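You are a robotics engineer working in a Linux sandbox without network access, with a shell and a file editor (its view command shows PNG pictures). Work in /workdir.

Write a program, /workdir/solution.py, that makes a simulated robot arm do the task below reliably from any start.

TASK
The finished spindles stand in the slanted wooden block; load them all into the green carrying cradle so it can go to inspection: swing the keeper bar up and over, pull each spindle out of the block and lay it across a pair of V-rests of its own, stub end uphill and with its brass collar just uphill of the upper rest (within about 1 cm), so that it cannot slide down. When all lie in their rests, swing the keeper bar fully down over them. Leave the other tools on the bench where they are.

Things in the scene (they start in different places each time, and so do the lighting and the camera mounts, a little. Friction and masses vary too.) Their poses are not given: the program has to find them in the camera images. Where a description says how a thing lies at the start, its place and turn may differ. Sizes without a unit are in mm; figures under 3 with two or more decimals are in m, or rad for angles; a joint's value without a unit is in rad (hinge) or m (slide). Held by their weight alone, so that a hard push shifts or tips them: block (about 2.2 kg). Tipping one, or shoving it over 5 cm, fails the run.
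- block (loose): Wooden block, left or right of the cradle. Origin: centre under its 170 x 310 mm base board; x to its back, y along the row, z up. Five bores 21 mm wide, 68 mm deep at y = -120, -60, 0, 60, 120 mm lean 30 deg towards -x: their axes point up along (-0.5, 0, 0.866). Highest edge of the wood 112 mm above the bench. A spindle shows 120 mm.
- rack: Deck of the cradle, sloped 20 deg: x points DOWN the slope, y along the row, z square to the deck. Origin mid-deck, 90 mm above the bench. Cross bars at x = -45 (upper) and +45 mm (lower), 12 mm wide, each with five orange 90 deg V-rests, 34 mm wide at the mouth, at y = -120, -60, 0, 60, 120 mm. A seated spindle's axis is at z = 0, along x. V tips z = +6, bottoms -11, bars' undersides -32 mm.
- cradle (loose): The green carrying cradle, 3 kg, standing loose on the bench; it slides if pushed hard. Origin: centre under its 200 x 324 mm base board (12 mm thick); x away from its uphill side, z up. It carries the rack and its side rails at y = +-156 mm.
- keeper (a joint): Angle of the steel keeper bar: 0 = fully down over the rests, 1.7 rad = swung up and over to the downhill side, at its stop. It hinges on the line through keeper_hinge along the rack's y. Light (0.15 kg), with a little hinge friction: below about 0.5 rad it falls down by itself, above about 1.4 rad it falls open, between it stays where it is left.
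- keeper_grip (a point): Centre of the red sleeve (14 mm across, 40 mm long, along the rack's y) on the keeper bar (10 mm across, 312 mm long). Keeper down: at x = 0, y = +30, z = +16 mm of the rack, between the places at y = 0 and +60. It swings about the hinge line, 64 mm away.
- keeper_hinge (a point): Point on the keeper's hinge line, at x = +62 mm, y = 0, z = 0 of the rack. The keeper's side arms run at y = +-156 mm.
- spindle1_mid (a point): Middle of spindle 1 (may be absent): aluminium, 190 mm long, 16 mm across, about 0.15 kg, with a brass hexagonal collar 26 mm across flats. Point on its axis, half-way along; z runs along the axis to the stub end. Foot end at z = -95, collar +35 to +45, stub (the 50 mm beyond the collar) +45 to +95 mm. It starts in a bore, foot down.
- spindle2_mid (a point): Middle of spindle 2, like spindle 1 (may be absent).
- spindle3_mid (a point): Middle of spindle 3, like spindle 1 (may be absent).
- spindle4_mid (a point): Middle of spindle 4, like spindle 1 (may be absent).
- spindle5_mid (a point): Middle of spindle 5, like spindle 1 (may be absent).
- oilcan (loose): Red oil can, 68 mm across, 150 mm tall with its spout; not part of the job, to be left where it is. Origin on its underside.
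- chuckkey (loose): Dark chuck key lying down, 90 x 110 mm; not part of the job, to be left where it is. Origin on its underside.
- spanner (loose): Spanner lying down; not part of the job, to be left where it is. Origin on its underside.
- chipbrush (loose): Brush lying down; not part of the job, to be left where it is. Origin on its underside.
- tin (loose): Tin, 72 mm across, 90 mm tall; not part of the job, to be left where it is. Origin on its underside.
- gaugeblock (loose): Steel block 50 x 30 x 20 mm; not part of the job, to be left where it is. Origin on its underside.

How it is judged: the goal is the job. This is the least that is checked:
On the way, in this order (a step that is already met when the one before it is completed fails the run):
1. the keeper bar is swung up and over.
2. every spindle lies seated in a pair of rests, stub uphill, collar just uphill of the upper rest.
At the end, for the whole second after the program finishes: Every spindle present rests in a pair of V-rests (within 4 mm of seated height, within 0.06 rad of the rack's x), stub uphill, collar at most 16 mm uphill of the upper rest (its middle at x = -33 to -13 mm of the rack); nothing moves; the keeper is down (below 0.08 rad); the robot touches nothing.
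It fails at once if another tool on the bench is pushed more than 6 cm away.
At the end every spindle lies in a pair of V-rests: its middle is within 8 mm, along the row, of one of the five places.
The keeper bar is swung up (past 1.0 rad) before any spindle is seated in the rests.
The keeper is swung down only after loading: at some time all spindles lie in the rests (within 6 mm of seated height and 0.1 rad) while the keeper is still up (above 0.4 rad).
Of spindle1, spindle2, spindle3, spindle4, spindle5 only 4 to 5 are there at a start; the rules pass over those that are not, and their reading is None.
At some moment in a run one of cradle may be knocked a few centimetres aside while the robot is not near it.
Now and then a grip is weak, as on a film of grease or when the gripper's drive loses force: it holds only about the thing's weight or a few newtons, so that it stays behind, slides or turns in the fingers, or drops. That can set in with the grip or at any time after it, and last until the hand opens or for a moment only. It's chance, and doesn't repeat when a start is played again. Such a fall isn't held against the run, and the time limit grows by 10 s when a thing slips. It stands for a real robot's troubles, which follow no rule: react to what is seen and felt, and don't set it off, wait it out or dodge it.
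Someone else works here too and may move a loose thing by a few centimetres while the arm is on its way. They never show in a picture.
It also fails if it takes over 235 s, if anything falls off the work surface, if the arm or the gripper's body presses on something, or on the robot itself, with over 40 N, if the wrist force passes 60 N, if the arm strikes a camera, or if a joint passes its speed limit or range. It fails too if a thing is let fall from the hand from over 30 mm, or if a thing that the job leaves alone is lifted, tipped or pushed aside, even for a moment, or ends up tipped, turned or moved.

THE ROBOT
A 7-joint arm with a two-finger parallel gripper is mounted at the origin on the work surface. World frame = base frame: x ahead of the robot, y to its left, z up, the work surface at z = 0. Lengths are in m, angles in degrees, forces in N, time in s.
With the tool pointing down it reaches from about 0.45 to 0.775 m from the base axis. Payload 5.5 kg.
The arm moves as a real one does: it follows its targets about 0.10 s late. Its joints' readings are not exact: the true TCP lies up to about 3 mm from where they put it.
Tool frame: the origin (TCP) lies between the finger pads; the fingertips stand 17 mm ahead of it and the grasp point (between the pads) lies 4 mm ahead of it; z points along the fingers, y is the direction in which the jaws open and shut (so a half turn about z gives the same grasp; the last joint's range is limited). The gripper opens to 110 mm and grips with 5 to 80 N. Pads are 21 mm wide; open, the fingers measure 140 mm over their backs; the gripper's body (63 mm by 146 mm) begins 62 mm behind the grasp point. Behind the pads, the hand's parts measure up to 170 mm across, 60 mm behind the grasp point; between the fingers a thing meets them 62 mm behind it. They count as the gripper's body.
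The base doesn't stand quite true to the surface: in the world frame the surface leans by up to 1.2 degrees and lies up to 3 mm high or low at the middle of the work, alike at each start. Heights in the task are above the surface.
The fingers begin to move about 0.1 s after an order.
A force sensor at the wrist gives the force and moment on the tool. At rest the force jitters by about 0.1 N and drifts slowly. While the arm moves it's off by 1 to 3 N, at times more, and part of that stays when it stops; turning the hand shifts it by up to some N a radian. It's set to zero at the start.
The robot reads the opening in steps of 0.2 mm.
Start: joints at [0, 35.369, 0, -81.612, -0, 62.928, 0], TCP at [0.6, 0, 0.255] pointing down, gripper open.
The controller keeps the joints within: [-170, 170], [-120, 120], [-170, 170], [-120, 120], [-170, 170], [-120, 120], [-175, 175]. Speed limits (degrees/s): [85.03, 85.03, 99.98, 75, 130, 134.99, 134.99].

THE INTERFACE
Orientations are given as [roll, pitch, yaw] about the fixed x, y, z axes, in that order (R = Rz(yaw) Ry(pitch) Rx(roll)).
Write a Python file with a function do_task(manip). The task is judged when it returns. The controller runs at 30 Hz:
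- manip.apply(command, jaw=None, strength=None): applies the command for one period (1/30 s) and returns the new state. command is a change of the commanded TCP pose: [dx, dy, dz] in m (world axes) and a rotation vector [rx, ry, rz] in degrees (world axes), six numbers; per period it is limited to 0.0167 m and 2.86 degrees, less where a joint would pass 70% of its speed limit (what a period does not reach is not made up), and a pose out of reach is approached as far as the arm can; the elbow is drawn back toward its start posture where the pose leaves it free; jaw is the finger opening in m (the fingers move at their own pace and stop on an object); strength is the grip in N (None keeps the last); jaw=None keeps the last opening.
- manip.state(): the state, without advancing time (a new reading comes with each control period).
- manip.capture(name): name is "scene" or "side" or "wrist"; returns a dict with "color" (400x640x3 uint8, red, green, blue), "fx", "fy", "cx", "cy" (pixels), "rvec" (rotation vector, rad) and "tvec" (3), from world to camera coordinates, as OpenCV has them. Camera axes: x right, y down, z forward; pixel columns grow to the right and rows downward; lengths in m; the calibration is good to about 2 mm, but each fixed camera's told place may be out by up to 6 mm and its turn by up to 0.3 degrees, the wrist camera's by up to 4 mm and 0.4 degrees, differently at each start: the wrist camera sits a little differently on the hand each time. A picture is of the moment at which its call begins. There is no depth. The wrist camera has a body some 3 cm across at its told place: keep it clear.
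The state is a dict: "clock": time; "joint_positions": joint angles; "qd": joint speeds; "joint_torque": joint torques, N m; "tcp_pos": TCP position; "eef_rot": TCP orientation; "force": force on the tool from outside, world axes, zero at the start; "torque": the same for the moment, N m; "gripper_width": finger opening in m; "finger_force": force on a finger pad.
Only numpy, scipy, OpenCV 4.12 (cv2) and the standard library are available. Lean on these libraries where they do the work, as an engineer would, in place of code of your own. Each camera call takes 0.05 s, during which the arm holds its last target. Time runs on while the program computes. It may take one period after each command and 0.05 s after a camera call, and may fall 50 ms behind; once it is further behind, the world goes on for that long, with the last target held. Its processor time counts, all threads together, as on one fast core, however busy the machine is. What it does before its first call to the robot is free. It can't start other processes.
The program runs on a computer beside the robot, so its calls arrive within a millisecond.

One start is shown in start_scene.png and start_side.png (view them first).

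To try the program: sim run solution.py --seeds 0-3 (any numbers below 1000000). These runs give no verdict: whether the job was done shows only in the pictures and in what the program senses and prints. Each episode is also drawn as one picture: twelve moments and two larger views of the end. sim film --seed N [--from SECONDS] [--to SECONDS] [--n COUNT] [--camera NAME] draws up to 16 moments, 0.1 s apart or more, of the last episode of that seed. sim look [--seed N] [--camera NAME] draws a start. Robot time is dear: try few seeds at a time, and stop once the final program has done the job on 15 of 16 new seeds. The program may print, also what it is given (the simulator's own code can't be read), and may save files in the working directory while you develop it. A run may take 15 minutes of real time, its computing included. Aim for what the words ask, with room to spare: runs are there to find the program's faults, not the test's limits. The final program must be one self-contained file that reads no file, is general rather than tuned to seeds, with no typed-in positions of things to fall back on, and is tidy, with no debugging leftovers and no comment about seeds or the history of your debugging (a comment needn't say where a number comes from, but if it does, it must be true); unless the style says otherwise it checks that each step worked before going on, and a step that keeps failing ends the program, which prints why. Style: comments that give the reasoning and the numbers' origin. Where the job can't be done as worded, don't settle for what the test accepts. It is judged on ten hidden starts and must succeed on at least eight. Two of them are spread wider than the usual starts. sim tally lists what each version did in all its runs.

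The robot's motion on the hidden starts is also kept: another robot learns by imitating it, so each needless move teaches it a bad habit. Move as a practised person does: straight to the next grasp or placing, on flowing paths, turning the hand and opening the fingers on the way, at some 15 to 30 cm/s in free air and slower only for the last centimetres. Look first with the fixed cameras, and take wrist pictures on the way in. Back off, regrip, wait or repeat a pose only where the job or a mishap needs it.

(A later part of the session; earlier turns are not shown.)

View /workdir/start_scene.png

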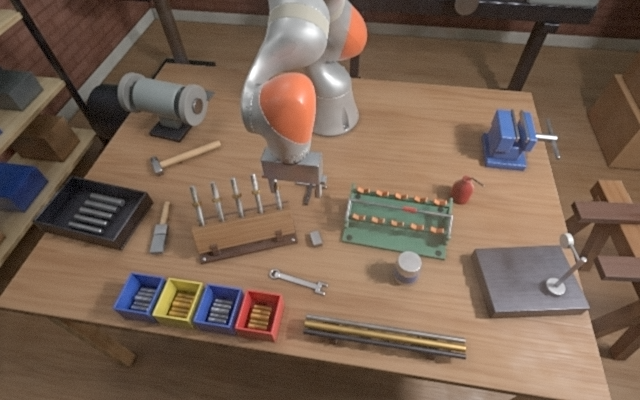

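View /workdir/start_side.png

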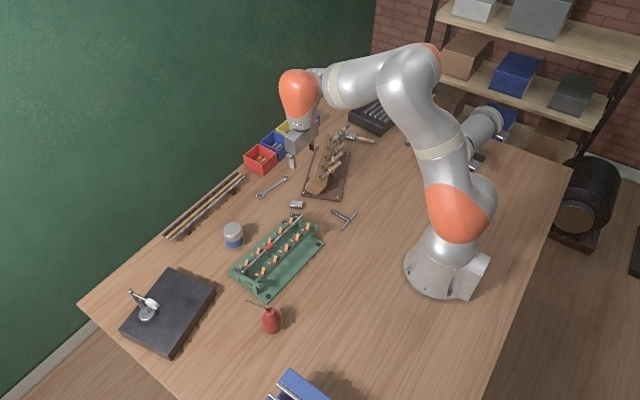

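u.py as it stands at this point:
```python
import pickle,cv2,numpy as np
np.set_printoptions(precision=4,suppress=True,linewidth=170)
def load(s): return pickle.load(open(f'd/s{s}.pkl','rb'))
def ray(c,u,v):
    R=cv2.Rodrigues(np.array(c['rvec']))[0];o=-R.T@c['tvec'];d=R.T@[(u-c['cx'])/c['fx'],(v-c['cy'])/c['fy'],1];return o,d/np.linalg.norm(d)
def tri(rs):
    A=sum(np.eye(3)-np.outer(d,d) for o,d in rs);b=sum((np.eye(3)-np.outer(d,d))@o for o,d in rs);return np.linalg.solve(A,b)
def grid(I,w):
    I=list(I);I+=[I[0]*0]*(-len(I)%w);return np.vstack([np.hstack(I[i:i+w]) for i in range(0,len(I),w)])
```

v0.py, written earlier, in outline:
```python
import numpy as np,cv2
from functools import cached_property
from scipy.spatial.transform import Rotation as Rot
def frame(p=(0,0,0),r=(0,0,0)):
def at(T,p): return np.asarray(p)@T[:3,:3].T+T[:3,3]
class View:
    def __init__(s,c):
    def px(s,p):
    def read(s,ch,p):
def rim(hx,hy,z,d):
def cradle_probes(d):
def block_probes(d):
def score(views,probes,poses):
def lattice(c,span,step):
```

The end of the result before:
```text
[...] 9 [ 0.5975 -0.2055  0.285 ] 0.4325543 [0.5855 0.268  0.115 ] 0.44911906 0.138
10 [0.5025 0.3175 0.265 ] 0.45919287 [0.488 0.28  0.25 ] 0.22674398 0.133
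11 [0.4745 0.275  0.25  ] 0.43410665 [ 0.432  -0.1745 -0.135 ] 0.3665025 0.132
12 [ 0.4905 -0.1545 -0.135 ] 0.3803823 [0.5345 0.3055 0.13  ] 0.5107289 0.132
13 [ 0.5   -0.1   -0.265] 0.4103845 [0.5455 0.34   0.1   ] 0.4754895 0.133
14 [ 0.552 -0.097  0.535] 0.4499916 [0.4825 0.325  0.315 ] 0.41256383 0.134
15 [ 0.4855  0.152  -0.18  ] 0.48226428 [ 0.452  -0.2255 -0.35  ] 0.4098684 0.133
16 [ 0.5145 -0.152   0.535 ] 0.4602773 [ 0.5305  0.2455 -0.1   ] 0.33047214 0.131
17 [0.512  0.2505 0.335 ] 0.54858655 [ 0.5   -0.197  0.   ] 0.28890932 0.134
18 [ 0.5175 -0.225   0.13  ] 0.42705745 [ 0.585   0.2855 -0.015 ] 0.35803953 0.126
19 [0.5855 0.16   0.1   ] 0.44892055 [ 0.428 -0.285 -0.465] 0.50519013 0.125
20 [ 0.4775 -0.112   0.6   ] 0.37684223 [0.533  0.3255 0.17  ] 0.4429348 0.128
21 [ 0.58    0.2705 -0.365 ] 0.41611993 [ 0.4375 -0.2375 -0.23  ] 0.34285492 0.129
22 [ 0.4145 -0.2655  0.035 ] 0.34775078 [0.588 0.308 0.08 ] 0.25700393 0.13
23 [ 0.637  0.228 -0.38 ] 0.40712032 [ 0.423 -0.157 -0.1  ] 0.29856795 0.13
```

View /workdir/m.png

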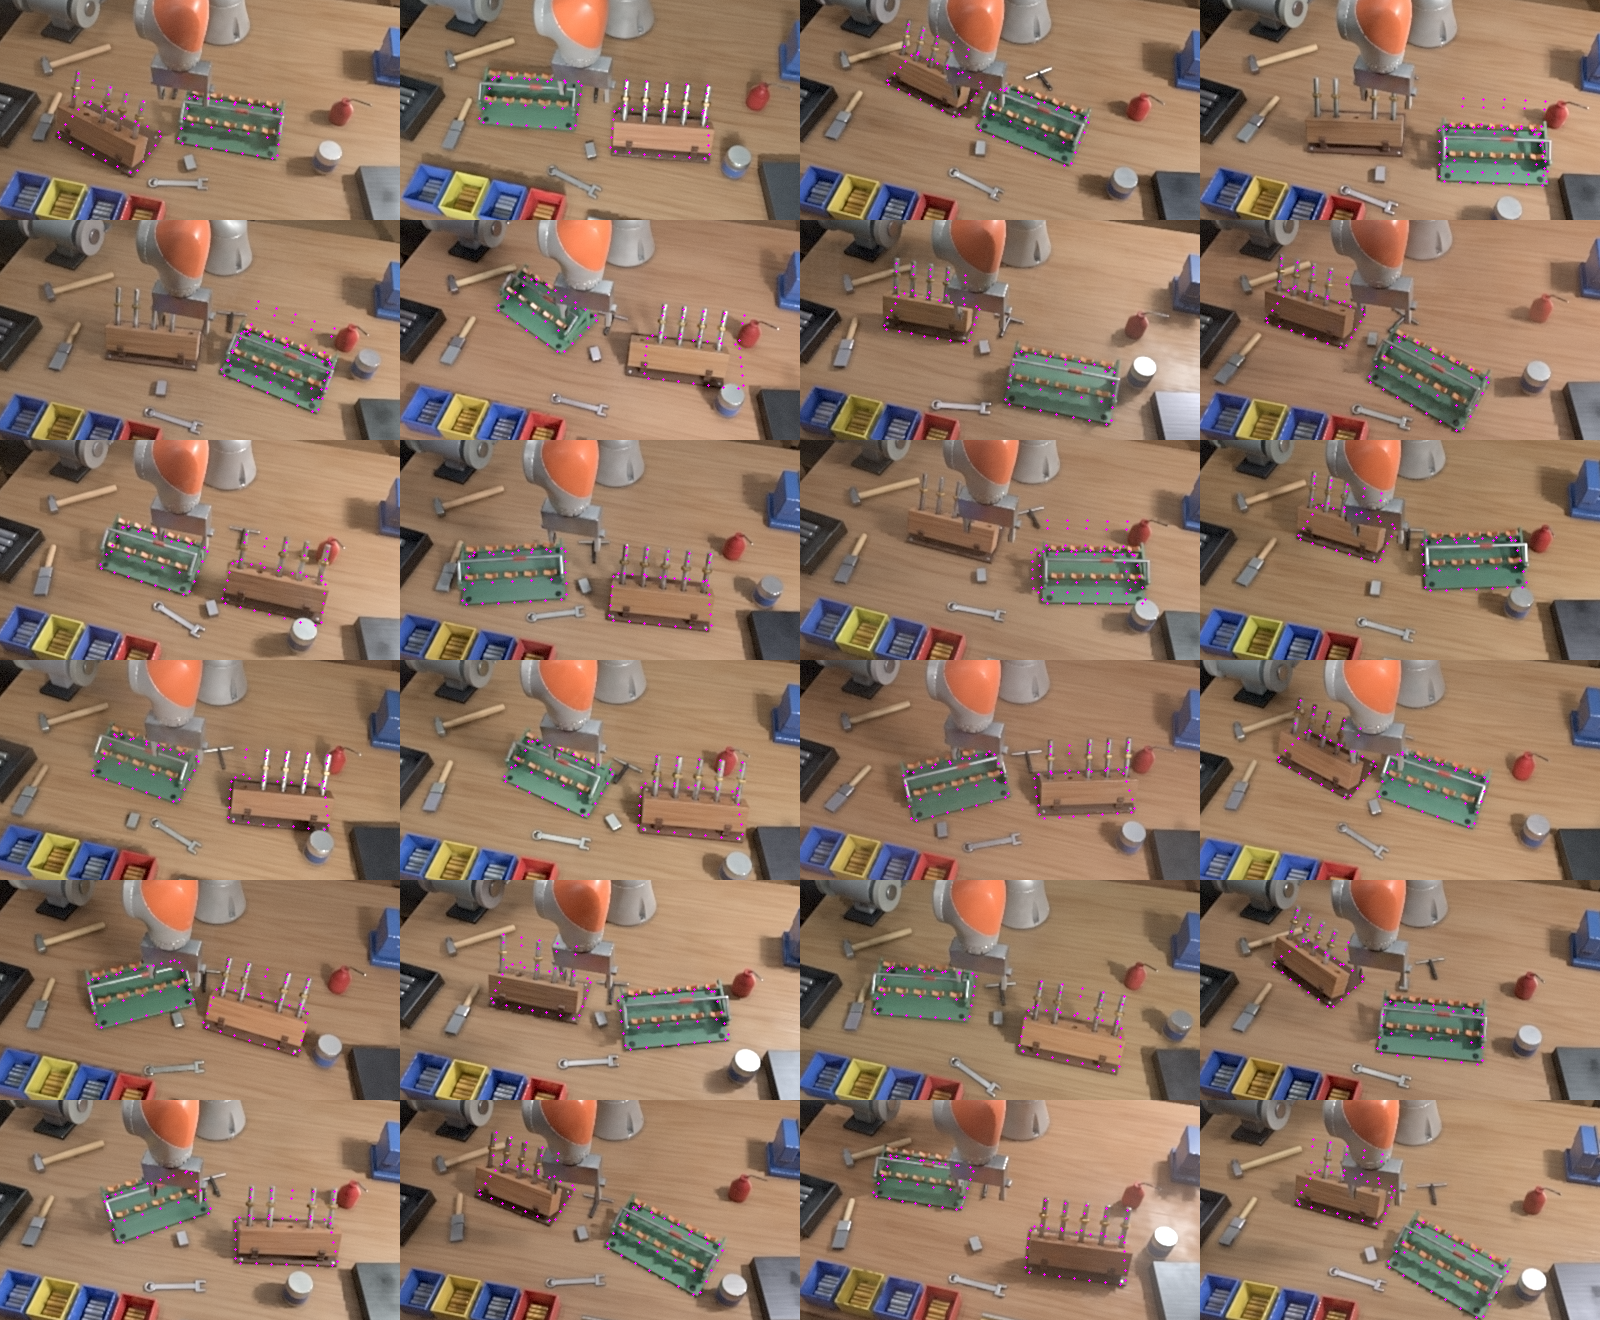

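```bash
cd /workdir; python3 - <<'E'
from u import *
from v0 import *
rows=[]
for s,n,(a,b,c,d) in ((3,'scene',(140,290,170,370)),(5,'scene',(140,290,300,500)),(22,'scene',(150,300,300,500)),(8,'side',(150,300,190,390)),(10,'side',(100,250,230,430)),(22,'side',(150,300,170,370)),(0,'wrist',(0,300,240,640)),(3,'wrist',(80,380,240,640))):
    im=load(s)[1][n]['color'][a:b,c:d]
    r,g,bb=cv2.split(np.log(cv2.GaussianBlur(im,(0,0),.8).astype(np.float32)+8))
    f=lambda x,k:cv2.cvtColor(np.clip(128+(x-np.median(x))*k,0,255).astype(np.uint8),8)
    rows+=[cv2.resize(x,(300,225)) for x in (im[:,:,::-1],f(g,200),f(bb-r,250),f(g-bb,350),f(2*g-r-bb,500))]
cv2.imwrite('m.png',grid(rows,5))
st,c=load(7);w=c['wrist']
T=frame(st['tcp_pos'],Rot.from_euler('xyz',st['eef_rot'],degrees=True).as_rotvec());Ti=np.linalg.inv(T)
for y,pts in((.0553,[(377,519),(392,650),(308,759),(284,604),(354,519),(262,604),(275,519)]),(-.0553,[(1156,517),(1146,647),(1214,757),(1229,602)])):
  for u,v in pts:
    o,d=ray(w,(u-.75)/2.5,220+(v-450.75)/2.5);o=at(Ti,o);d=Ti[:3,:3]@d;print(o+d*(y-o[1])/d[1])
print(np.linalg.inv(View(w).T@T))
E
```

View /workdir/m.png

```text
[-0.0107  0.0553  0.0128]
[0.0094 0.0553 0.0126]
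[ 0.0094  0.0553 -0.0129]
[-0.0111  0.0553 -0.0131]
[-0.0134  0.0553  0.0061]
[-0.0133  0.0553 -0.0174]
[-0.0212  0.0553 -0.0124]
[-0.0073 -0.0553  0.0217]
[ 0.0135 -0.0553  0.0208]
[ 0.0132 -0.0553 -0.0069]
[-0.0078 -0.0553 -0.0061]
[[-0.0001  0.9647  0.2634 -0.0664]
 [-1.     -0.0002  0.0003 -0.0052]
 [ 0.0004 -0.2634  0.9647 -0.1204]
 [ 0.      0.      0.      1.    ]]
```

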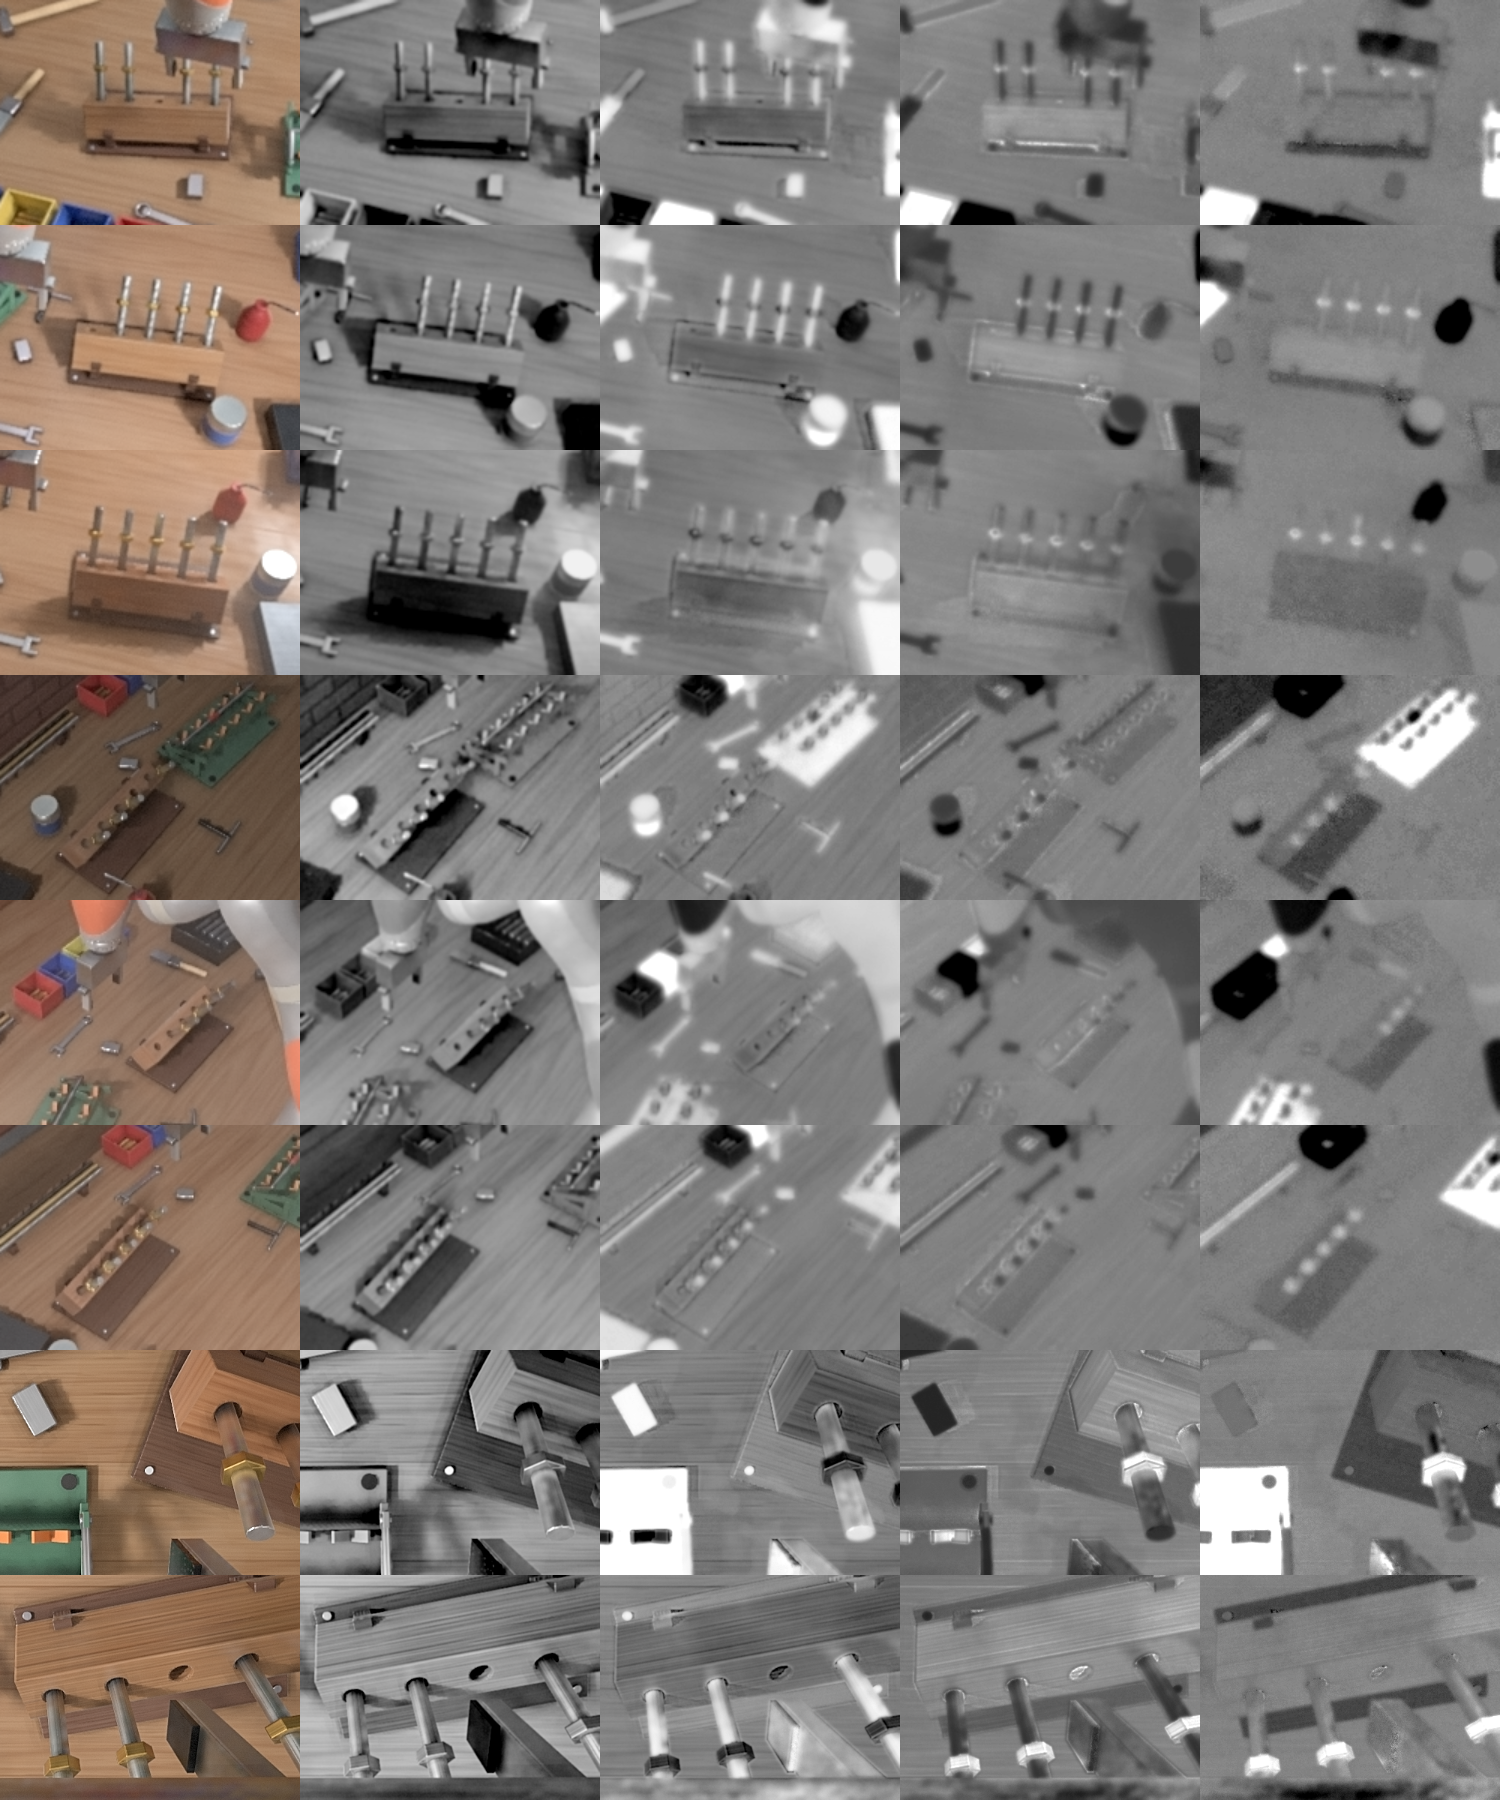

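```bash
cd /workdir; mkdir -p src; cat > src/a_base.py <<'E'
"""Load the spindles from the slanted block into the carrying cradle.

The fixed cameras find block and cradle to within a centimetre. Wrist pictures
taken on the way in refine each grasp and each placing, and notice when a thing
has been moved. Motions are overlapping strokes, so the hand only stops where it
grips or lets go.

Units are m, rad, s and N. Poses are 4x4 matrices. Sizes come from the task
description unless a comment says that they were measured in pictures.
"""
from functools import cached_property

import cv2
import numpy as np
from scipy.optimize import linear_sum_assignment
from scipy.spatial.transform import Rotation

cv2.setNumThreads(1)  # The processor time of all threads is charged.


class StepFailed(Exception):
    """A step did not work and cannot be repaired."""


# ---------------------------------------------------------------- geometry

X, Y, Z = np.eye(3)
inv, norm, rad = np.linalg.inv, np.linalg.norm, np.radians


def frame(position=(0, 0, 0), turn=(0, 0, 0)):
    pose = np.eye(4)
    pose[:3, :3] = cv2.Rodrigues(np.array(turn, float))[0]
    pose[:3, 3] = position
    return pose


def unit(v):
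    return v / (norm(v, axis=-1, keepdims=True) + 1e-12)


def frame_along(position, z, y_hint):
    """Pose with the given z axis and its y axis as near to y_hint as can be."""
    z = unit(z)
    x = unit(np.cross(y_hint, z))
    pose = frame(position)
    pose[:3, :3] = np.column_stack([x, np.cross(z, x), z])
    return pose


def at(pose, points):
    return np.asarray(points) @ pose[:3, :3].T + pose[:3, 3]


def shifted(pose, offset):
    return frame(offset) @ pose


def turn_of(pose):
    return Rotation.from_matrix(pose[:3, :3]).as_rotvec()


def lattice(centre, spans, steps):
    axes = [np.arange(-span, span + 1e-9, step) for span, step in zip(spans, steps)]
    return np.stack(np.meshgrid(*axes), -1).reshape(-1, len(axes)) + centre


ROW = 0.06 * np.arange(-2, 3)             # y of the bores and of the rests
RACK = frame(0.09 * Z, rad(20) * Y)       # the deck in the cradle's frame
CRADLE_BOARD = np.array([0.1, 0.162, 0.006])    # half sizes
BLOCK_BOARD = np.array([0.085, 0.155, 0.005])
SHAFT_RADIUS, HALF_LENGTH, COLLAR = 0.008, 0.095, 0.04
BORE_MOUTH = np.array([0.0, 0.0, 0.097])  # measured in pictures
BORE_AXIS = np.array([-0.5, 0.0, 0.866])
# 5 mm of play over 68 mm of bore let a spindle lean 4 deg more than its bore.
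LEAN_AXIS = np.array([-np.sin(rad(34)), 0.0, np.cos(rad(34))])
KEEPER_OPEN = 1.7


def standing(bore):
    """Pose, in the block, of the spindle in a bore: 120 of its 190 mm show."""
    return frame_along(BORE_MOUTH + ROW[bore] * Y + 0.025 * LEAN_AXIS, LEAN_AXIS, Y)


def sleeve(angle):
    """Centre of the keeper's red sleeve in the cradle's frame."""
    return at(RACK @ frame(0.062 * X, angle * Y), (-0.062, 0.03, 0.016))


E
cat > src/b_view.py <<'E'
# ---------------------------------------------------------------- pictures

class View:
    """One picture with its camera. Colours are log ratios, which shade leaves alone."""

    def __init__(self, shot, camera=None, hand=None, jaw=0.0):
        self.rgb = shot["color"]
        self.camera = inv(frame(shot["tvec"], shot["rvec"])) if camera is None else camera
        self.eye = self.camera[:3, 3]
        self.focal = shot["fx"]
        lens = np.array([[shot["fx"], 0, shot["cx"]], [0, shot["fy"], shot["cy"]], [0, 0, 1]])
        self.projection = lens @ inv(self.camera)[:3]
        self.hand, self.jaw = hand, jaw

    def pixels(self, points):
        points = np.asarray(points)
        flat = cv2.perspectiveTransform(points.reshape(-1, 1, 3), self.projection)
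        return flat.reshape(points.shape[:-1] + (2,))

    @staticmethod
    def sample(image, pixels):
        """Values at a 2D array of pixels; zero outside the picture."""
        return cv2.remap(image, pixels.astype(np.float32), None, cv2.INTER_LINEAR)

    @cached_property
    def clear(self):
        """1 where the robot's own hand does not block the wrist camera."""
        mask = np.zeros(self.rgb.shape[:2], np.float32)
        mask[2:-2, 2:-2] = 1
        if self.hand is not None:
            for side in (-1, 1):
                finger = [(x, side * (self.jaw / 2 + y), z) for x in (-0.012, 0.012)
                          for y in (-0.001, 0.017) for z in (-0.058, 0.018)]
                hull = cv2.convexHull(self.pixels(at(self.hand, finger)).astype(np.int32))
                cv2.fillConvexPoly(mask, hull, 0)
            mask[int(self.pixels(at(self.hand, BODY_EDGE))[1]) - 3:] = 0
        return mask

    @cached_property
    def log(self):
        # The added 8 keeps the noise of dark pixels from blowing up.
        return cv2.log(cv2.GaussianBlur(self.rgb.astype(np.float32), (5, 5), 0.8) + 8)

    def mix(self, *weights):
        return cv2.transform(self.log, np.array([weights], np.float32))

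    # Each channel is scaled so that the contrast it is used for is about 1.

    @cached_property
    def green(self):
        """High on the cradle, low on wood, lower on the rests, lowest on the sleeve."""
        return self.mix(-2.5, 2.5, 0)

    @cached_property
    def grey(self):
        """Higher on aluminium than on wood, brass or the cradle."""
        return self.mix(0, -6, 6)

    @cached_property
    def maroon(self):
        """Higher on the block's base board than on the bench; low on brass and green."""
        return self.mix(12, -24, 12)

    @cached_property
    def brass(self):
        """0 to 1: yellow, which is the opposite of maroon but not green."""
        return np.clip(np.minimum(-self.maroon / 2, -self.green * 5), 0, 1)


BODY_EDGE = np.array([-0.0315, 0, -0.058])  # the gripper body's edge under the camera


def edge_strength(profiles):
    """Strength of an edge along profiles that run from inside a thing to outside.

    In a single channel the thing must be the higher side; in colour any step counts.
    """
    step = profiles[:, :-2] - profiles[:, 2:]
    return step if step.ndim == 2 else norm(step, axis=2)


def fit_edges(view, image, outline, pose, prior, sigmas, reaches):
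    """Move a pose until the model's outline lies on edges in the image.

    outline(eye) gives points, tangents and outward directions in the model's frame.
    The pose is tied to the prior with sigmas (shift, turn) along the model's axes.
    Each round looks for edges within its reach (pixels) and solves a reweighted
    least squares problem. Returns the pose and the share of the outline that fits.
    """
    stiffness = np.diag(np.asarray(sigmas, float) ** -2)
    for reach in reaches:
        points, tangents, outward = outline(at(inv(pose), view.eye))
        pixels = view.pixels(at(pose, points))
        seen = view.sample(view.clear, pixels[None])[0] > 0.99
        if seen.sum() < 8:
            return pose, 0.0
        points, tangents, outward, pixels = (a[seen] for a in (points, tangents, outward, pixels))
        flow = (view.pixels(at(pose, points[:, None] + 1e-4 * np.eye(3))) - pixels[:, None]) / 1e-4
        along = unit(np.einsum("ni,nij->nj", tangents, flow))
        across = along[:, ::-1] * (1, -1)
        across *= np.sign(np.einsum("ni,nij,nj->n", outward, flow, across))[:, None]

        offsets = np.arange(-reach - 2, reach + 3)
        line = pixels[:, None] + offsets[:, None] * across[:, None]
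        strength = edge_strength(
            sum(view.sample(image, line + k * along[:, None]) for k in (-2, 0, 2)) / 3)
        nearness = 1 - 0.5 * (offsets[2:-2] / reach) ** 2
        peak = 1 + np.argmax(strength[:, 1:-1] * nearness, axis=1)
        before, top, after = (strength[np.arange(len(peak)), peak + k] for k in (-1, 0, 1))
        found = (top > 0.08) & (top >= before) & (top >= after)
        gap = offsets[peak + 1] + found * (after - before) / (4 * top - 2 * (before + after) + 1e-6)

        push = np.einsum("nij,nj->ni", flow, across)
        jacobian = np.hstack([push, np.cross(points, push)])
        home = inv(pose) @ prior
        pull = stiffness @ np.r_[home[:3, 3], turn_of(home)]
        miss = gap
        for scale in (reach, reach / 2, 1.0, 1.0):
            weighted = jacobian.T * (found / (1 + (miss / scale) ** 2) ** 2)
            step = np.linalg.solve(weighted @ jacobian + stiffness, weighted @ gap + pull)
            miss = gap - jacobian @ step
        pose = pose @ frame(step[:3], step[3:])
    return pose, float(np.mean(found & (abs(miss) < 1.5)))


def box_edges(pose, half, spacing):
    """Samples on a box's edges: point, tangent and the two adjoining face normals."""
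    rows = []
    for i in range(3):
        tangent, first, second = np.roll(np.eye(3), -i, axis=0)
        count = max(1, round(2 * half[i] / spacing))
        for share in (2 * np.arange(count) + 1) / count - 1:
            rows += [((share * tangent + a + b) * half, tangent, a, b)
                     for a in (first, -first) for b in (second, -second)]
    edges = np.array(rows) @ pose[:3, :3].T
    edges[:, 0] += pose[:3, 3]
    return edges


def silhouette(edges, eye):
    """The samples of box_edges where one face looks at the eye and the other away."""
    facing = np.einsum("nki,ni->nk", edges[:, 2:], eye - edges[:, 0]) > 0
    rim = edges[facing[:, 0] != facing[:, 1]]
    return rim[:, 0], rim[:, 1], rim[:, 2] + rim[:, 3]


def calibrate_mount(shot, hand, jaw):
    """The wrist camera's true pose on the hand, from where it sees the open pads."""
    told = inv(hand) @ View(shot).camera
    view = View(shot, told)
    half = np.array([0.0105, 0, 0.0133])  # a pad's face; its length measured in pictures
    edges = np.vstack([box_edges(frame((0, side * jaw / 2, 0.017 - half[2])), half, 0.003)
                       for side in (-1, 1)])
    edges = edges[(edges[:, 1, 1] == 0) & (edges[:, 2:, 1].sum(1) > 0)]
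    body = BODY_EDGE + np.linspace(-0.025, 0.02, 12)[:, None] * Y
    points = np.vstack([edges[:, 0], body])
    tangents = np.vstack([edges[:, 1], np.tile(Y, (len(body), 1))])

    shifts = lattice(0, [0.005] * 3, [0.0007] * 3)  # the told place is out by up to 4 mm
    pixels = view.pixels(points + shifts[:, None])
    across = unit(view.pixels(points + 1e-3 * tangents) - view.pixels(points))[:, ::-1] * (1, -1)
    light = view.mix(1, 1, 1)
    contrast = abs(view.sample(light, pixels + across) - view.sample(light, pixels - across))
    start = frame(shifts[np.minimum(contrast, 1.2).sum(1).argmax()])
    error, share = fit_edges(view, view.log, lambda eye: (points, tangents, np.cross(tangents, eye)),
                             start, np.eye(4), [0.003] * 3 + [rad(0.2)] * 3, (2, 2))
    if share < 0.5:
        raise StepFailed("the wrist camera does not see the finger pads")
    return inv(error) @ told


E
cat > src/c_fix.py <<'E'
# ---------------------------------------------------------------- block and cradle

def board_probes(half, margin):
    """Pairs of points just inside and just outside the rim of a base board."""
    edges = box_edges(frame(half[2] * Z), half, 0.04)
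    top = edges[edges[:, 2:, 2].sum(1) > 0]
    outward = top[:, 2] + top[:, 3] - Z
    return top[:, 0] - margin * outward, top[:, 0] + margin * outward


def cradle_probes(margin):
    """(channel, points where it is high, points beside them where it is low)."""
    rests = np.array([(x, y, -0.003) for x in (-0.045, 0.045) for y in ROW])
    return [("green", *board_probes(CRADLE_BOARD, margin)),
            ("green", at(RACK, rests + 0.018 * X), at(RACK, rests))]


def block_probes(margin):
    collars = np.array([at(standing(bore), COLLAR * Z) for bore in range(5)])
    return [("maroon", *board_probes(BLOCK_BOARD, margin)),
            ("brass", np.vstack([collars] * 2), np.vstack([collars + 0.03 * Y, collars - 0.03 * Y]))]


def probe_scores(views, probes, places):
    """Mean contrast of the probes for each place (x, y, yaw) on the bench."""
    x, y, yaw = places.astype(np.float32).T[:, :, None]
    cos, sin = np.cos(yaw), np.sin(yaw)
    contrasts = []
    for channel, high, low in probes:
        px, py, pz = np.vstack([high, low]).astype(np.float32).T
        points = np.stack([x + cos * px - sin * py, y + sin * px + cos * py, 0 * x + pz], -1)
        for view in views:
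            pixels = view.pixels(points)
            inner, outer = np.hsplit(view.sample(getattr(view, channel), pixels), 2)
            seen = np.minimum(*np.hsplit(view.sample(view.clear, pixels), 2))
            contrasts.append(np.clip(inner - outer, -1, 1) * seen)
    return np.hstack(contrasts).mean(1)


def search_bench(views, probes, near=None):
    """Coarse pose of a fixture and its score: anywhere in reach, or near an earlier pose."""
    if near is None:
        places = lattice((0.56, 0, 0), (0.24, 0.48, 1.05), (0.02, 0.02, 0.15))
    else:
        places = lattice((*near[:2, 3], turn_of(near)[2]), (0.075, 0.075, 0.3), (0.015, 0.015, 0.1))
    for margin, keep, spans, steps in ((0.014, 40, (0.008, 0.008, 0.05), (0.008, 0.008, 0.05)),
                                       (0.008, 3, (0.005, 0.005, 0.03), (0.0025, 0.0025, 0.015))):
        best = np.argsort(-probe_scores(views, probes(margin), places))[:keep]
        places = np.vstack([lattice(place, spans, steps) for place in places[best]])
    scores = probe_scores(views, probes(0.005), places)
    x, y, yaw = places[scores.argmax()]
    return frame((x, y, 0), yaw * Z), float(scores.max())


def rest_edges():
    """Edges of the V-rests: two slabs at 45 deg each, 5 mm thick as measured in pictures."""
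    slabs = [frame((x, y, -0.0113), side * rad(45) * X) @ frame((0, side * 0.012, -0.0025))
             for x in (-0.045, 0.045) for y in ROW for side in (-1, 1)]
    edges = np.vstack([box_edges(RACK @ slab, (0.006, 0.012, 0.0025), 0.007) for slab in slabs])
    return edges[at(inv(RACK), edges[:, 0])[:, 2] > -0.008]  # lower down the slabs merge


REST_EDGES = rest_edges()
CRADLE_EDGES = box_edges(frame(CRADLE_BOARD[2] * Z), CRADLE_BOARD, 0.015)


def cradle_outline(eye):
    rests, board = silhouette(REST_EDGES, eye), silhouette(CRADLE_EDGES, eye)
    # The green side is outside a rest but inside the board.
    return (np.vstack([rests[0], board[0]]), np.vstack([rests[1], board[1]]),
            np.vstack([-rests[2], board[2]]))


E
cat src/*.py > solution.py
cat >> u.py <<'E'
def draw(v,pts,im=None,col=(255,0,255),k=2):
    if im is None: im=cv2.resize(v.rgb[:,:,::-1],None,fx=k,fy=k,interpolation=cv2.INTER_CUBIC)
    for q in v.pixels(np.array(pts,float)):
        if abs(q).max()<5000: cv2.circle(im,tuple(np.round((q+.5)*k-.5).astype(int)),1,col,-1)
    return im
def hand(st):
    from scipy.spatial.transform import Rotation
    T=np.eye(4);T[:3,:3]=Rotation.from_euler('xyz',st['eef_rot'],degrees=True).as_matrix();T[:3,3]=st['tcp_pos'];return T
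E
cat > t1.py <<'E'
from u import *
from solution import *
import time
I=[];J=[]
for s in range(24):
    st,c=load(s);H=hand(st);t=time.process_time()
    M=calibrate_mount(c['wrist'],H,st['gripper_width']);told=inv(H)@View(c['wrist']).camera;t1=time.process_time()
    V=[View(c[n]) for n in('scene','side')]
    C,sc=search_bench(V,cradle_probes);B,sb=search_bench(V,block_probes);t2=time.process_time()
    w=View(c['wrist'],H@M,H,st['gripper_width'])
    F,sh=fit_edges(w,w.green,cradle_outline,C,C,[.02,.02,.005,.01,.01,.1],(12,6,3,2));t3=time.process_time()
    print(s,((M-told)[:3,3]*1e3).round(1),np.degrees(turn_of(M@inv(told))).round(2),'%.2f %.2f'%(sc,sb),F[:2,3].round(2),((F-C)[:3,3]*1e3).round(1),np.degrees(F[:2,2]).round(2),round(sh,2),np.diff([t,t1,t2,t3]).round(3))
    if s in(0,7,9,13,14,18): I.append(draw(w,at(F,cradle_outline(at(inv(F),w.eye))[0]),k=1.3))
    J.append(draw(V[0],at(B,np.vstack([p[1] for p in block_probes(0)])),k=1)[90:310,120:520])
cv2.imwrite('m.png',grid(I,2));cv2.imwrite('m2.png',grid(J,4))
E
OMP_NUM_THREADS=1 python3 t1.py
```

View /workdir/m.png

View /workdir/m2.png

```text
0 [-2.7  0.8  0.6] [0.09 0.   0.12] 0.48 0.33 [0.5  0.13] [ 5.3 -3.4  1.1] [-0.13  0.38] 0.68 [0.031 0.13  0.004]
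1 [-2.4 -3.3 -0.4] [ 0.08 -0.08  0.02] 0.43 0.31 [ 0.51 -0.23] [-0.4 -2.7  2.5] [-0.45  0.25] 0.85 [0.011 0.097 0.004]
2 [-3.6  0.  -1.4] [-0.05  0.04 -0.13] 0.42 0.29 [0.48 0.15] [-0.6 -6.4  0.4] [ 0.03 -0.01] 0.57 [0.009 0.101 0.003]
3 [-0.7 -0.3  1.2] [0.05 0.13 0.01] 0.58 0.37 [0.55 0.33] [-2.7  2.5  1.4] [-0.61 -0.35] 0.76 [0.008 0.096 0.004]
4 [ 0.  -0.5 -3.8] [0.07 0.08 0.14] 0.43 0.25 [0.51 0.29] [ 5.6 -1.  -2.8] [ 0.04 -0.05] 0.71 [0.009 0.094 0.003]
5 [ 2.2  0.4 -2.4] [ 0.05  0.02 -0.01] 0.41 0.28 [ 0.42 -0.21] [-3.8 -1.5 -1.4] [0.02 0.33] 0.97 [0.009 0.094 0.003]
6 [-1.   1.1  2.3] [ 0.09 -0.15 -0.11] 0.49 0.25 [0.61 0.26] [-0.4  0.6  2.1] [-1.08 -0.31] 0.75 [0.008 0.096 0.004]
7 [-1.5 -1.7  0.4] [-0.04 -0.01 -0.1 ] 0.39 0.28 [0.64 0.13] [ 2.9 -4.7  2.5] [-0.65  0.14] 0.65 [0.011 0.094 0.004]
8 [-1.2 -1.8 -0. ] [-0.02 -0.1  -0.1 ] 0.36 0.40 [ 0.52 -0.14] [-3.6  1.   3.6] [0.11 0.17] 0.62 [0.008 0.096 0.004]
9 [-0.6  1.1  0. ] [ 0.05 -0.05  0.  ] 0.43 0.38 [ 0.6  -0.22] [  4.8 -10.6   3.4] [-0.42  0.42] 0.62 [0.009 0.092 0.003]
10 [-3.1 -3.3 -2.1] [ 0.02 -0.02  0.04] 0.46 0.25 [0.5  0.31] [-1.1 -4.9 -0.1] [-0.25 -0.28] 0.57 [0.008 0.088 0.003]
11 [-3.8  0.6 -2.4] [ 0.02 -0.03 -0.1 ] 0.44 0.28 [0.47 0.28] [-0.7 -0.2  0.1] [-0.24 -0.1 ] 0.74 [0.009 0.085 0.003]
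12 [2.  0.8 4.6] [-0.04  0.01 -0.21] 0.38 0.33 [ 0.48 -0.15] [-6.  -0.8 -0.4] [0.71 0.16] 0.73 [0.008 0.084 0.003]
13 [-0.7  1.4  0.7] [-0.   -0.05 -0.07] 0.41 0.52 [ 0.51 -0.1 ] [7.3 0.9 4.6] [ 0.42 -0.15] 0.61 [0.008 0.085 0.003]
14 [-1.4  1.5  3.9] [-0.    0.17  0.04] 0.45 0.28 [ 0.55 -0.1 ] [-4.5 -3.9  0.1] [-0.41 -0.37] 0.61 [0.008 0.087 0.004]
15 [ 1.7 -2.6  4.9] [ 0.07 -0.13 -0.06] 0.49 0.41 [0.49 0.15] [ 0.3  0.7 -2. ] [ 0.47 -0.08] 0.76 [0.01  0.089 0.004]
16 [-1.3  0.3  4.6] [ 0.01 -0.03 -0.1 ] 0.46 0.35 [ 0.51 -0.16] [-4.  -3.3 -0.2] [-0.41 -0.11] 0.6 [0.008 0.095 0.003]
17 [ 1.6 -1.3  1.4] [-0.03  0.07 -0.1 ] 0.55 0.29 [0.51 0.25] [ 0.8 -0.4  1.1] [-0.43 -0.25] 0.75 [0.009 0.091 0.003]
18 [-1.2  1.7  4.6] [-0.01 -0.14 -0.18] 0.43 0.41 [ 0.52 -0.23] [-3.5 -9.2 -0.4] [0.23 0.43] 0.73 [0.01  0.085 0.003]
19 [-1.3 -2.5 -0.8] [ 0.04 -0.02 -0.07] 0.45 0.37 [0.59 0.15] [ 2.4 -5.1  1.2] [-1.12  0.23] 0.62 [0.009 0.086 0.004]
20 [-0.6 -0.3  0.9] [0.06 0.07 0.02] 0.38 0.35 [ 0.47 -0.12] [-3.8 -6.1  0.7] [-0.46 -0.1 ] 0.59 [0.01  0.085 0.003]
21 [ 0.9 -0.5  0.1] [-0.01 -0.11 -0.02] 0.42 0.29 [0.58 0.27] [ 2.1 -0.7  0.4] [-0.04 -0.09] 0.78 [0.008 0.091 0.003]
22 [-2.7  0.2 -1.5] [ 0.02  0.07 -0.12] 0.34 0.30 [ 0.42 -0.27] [ 3.2 -9.5  0.1] [-0.01 -0.04] 1.0 [0.011 0.089 0.003]
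23 [-1.8 -0.4  1.7] [-0.06 -0.07 -0.21] 0.41 0.28 [0.64 0.22] [ 1.5 -3.1  2.2] [-0.79  0.44] 0.64 [0.008 0.088 0.003]
```

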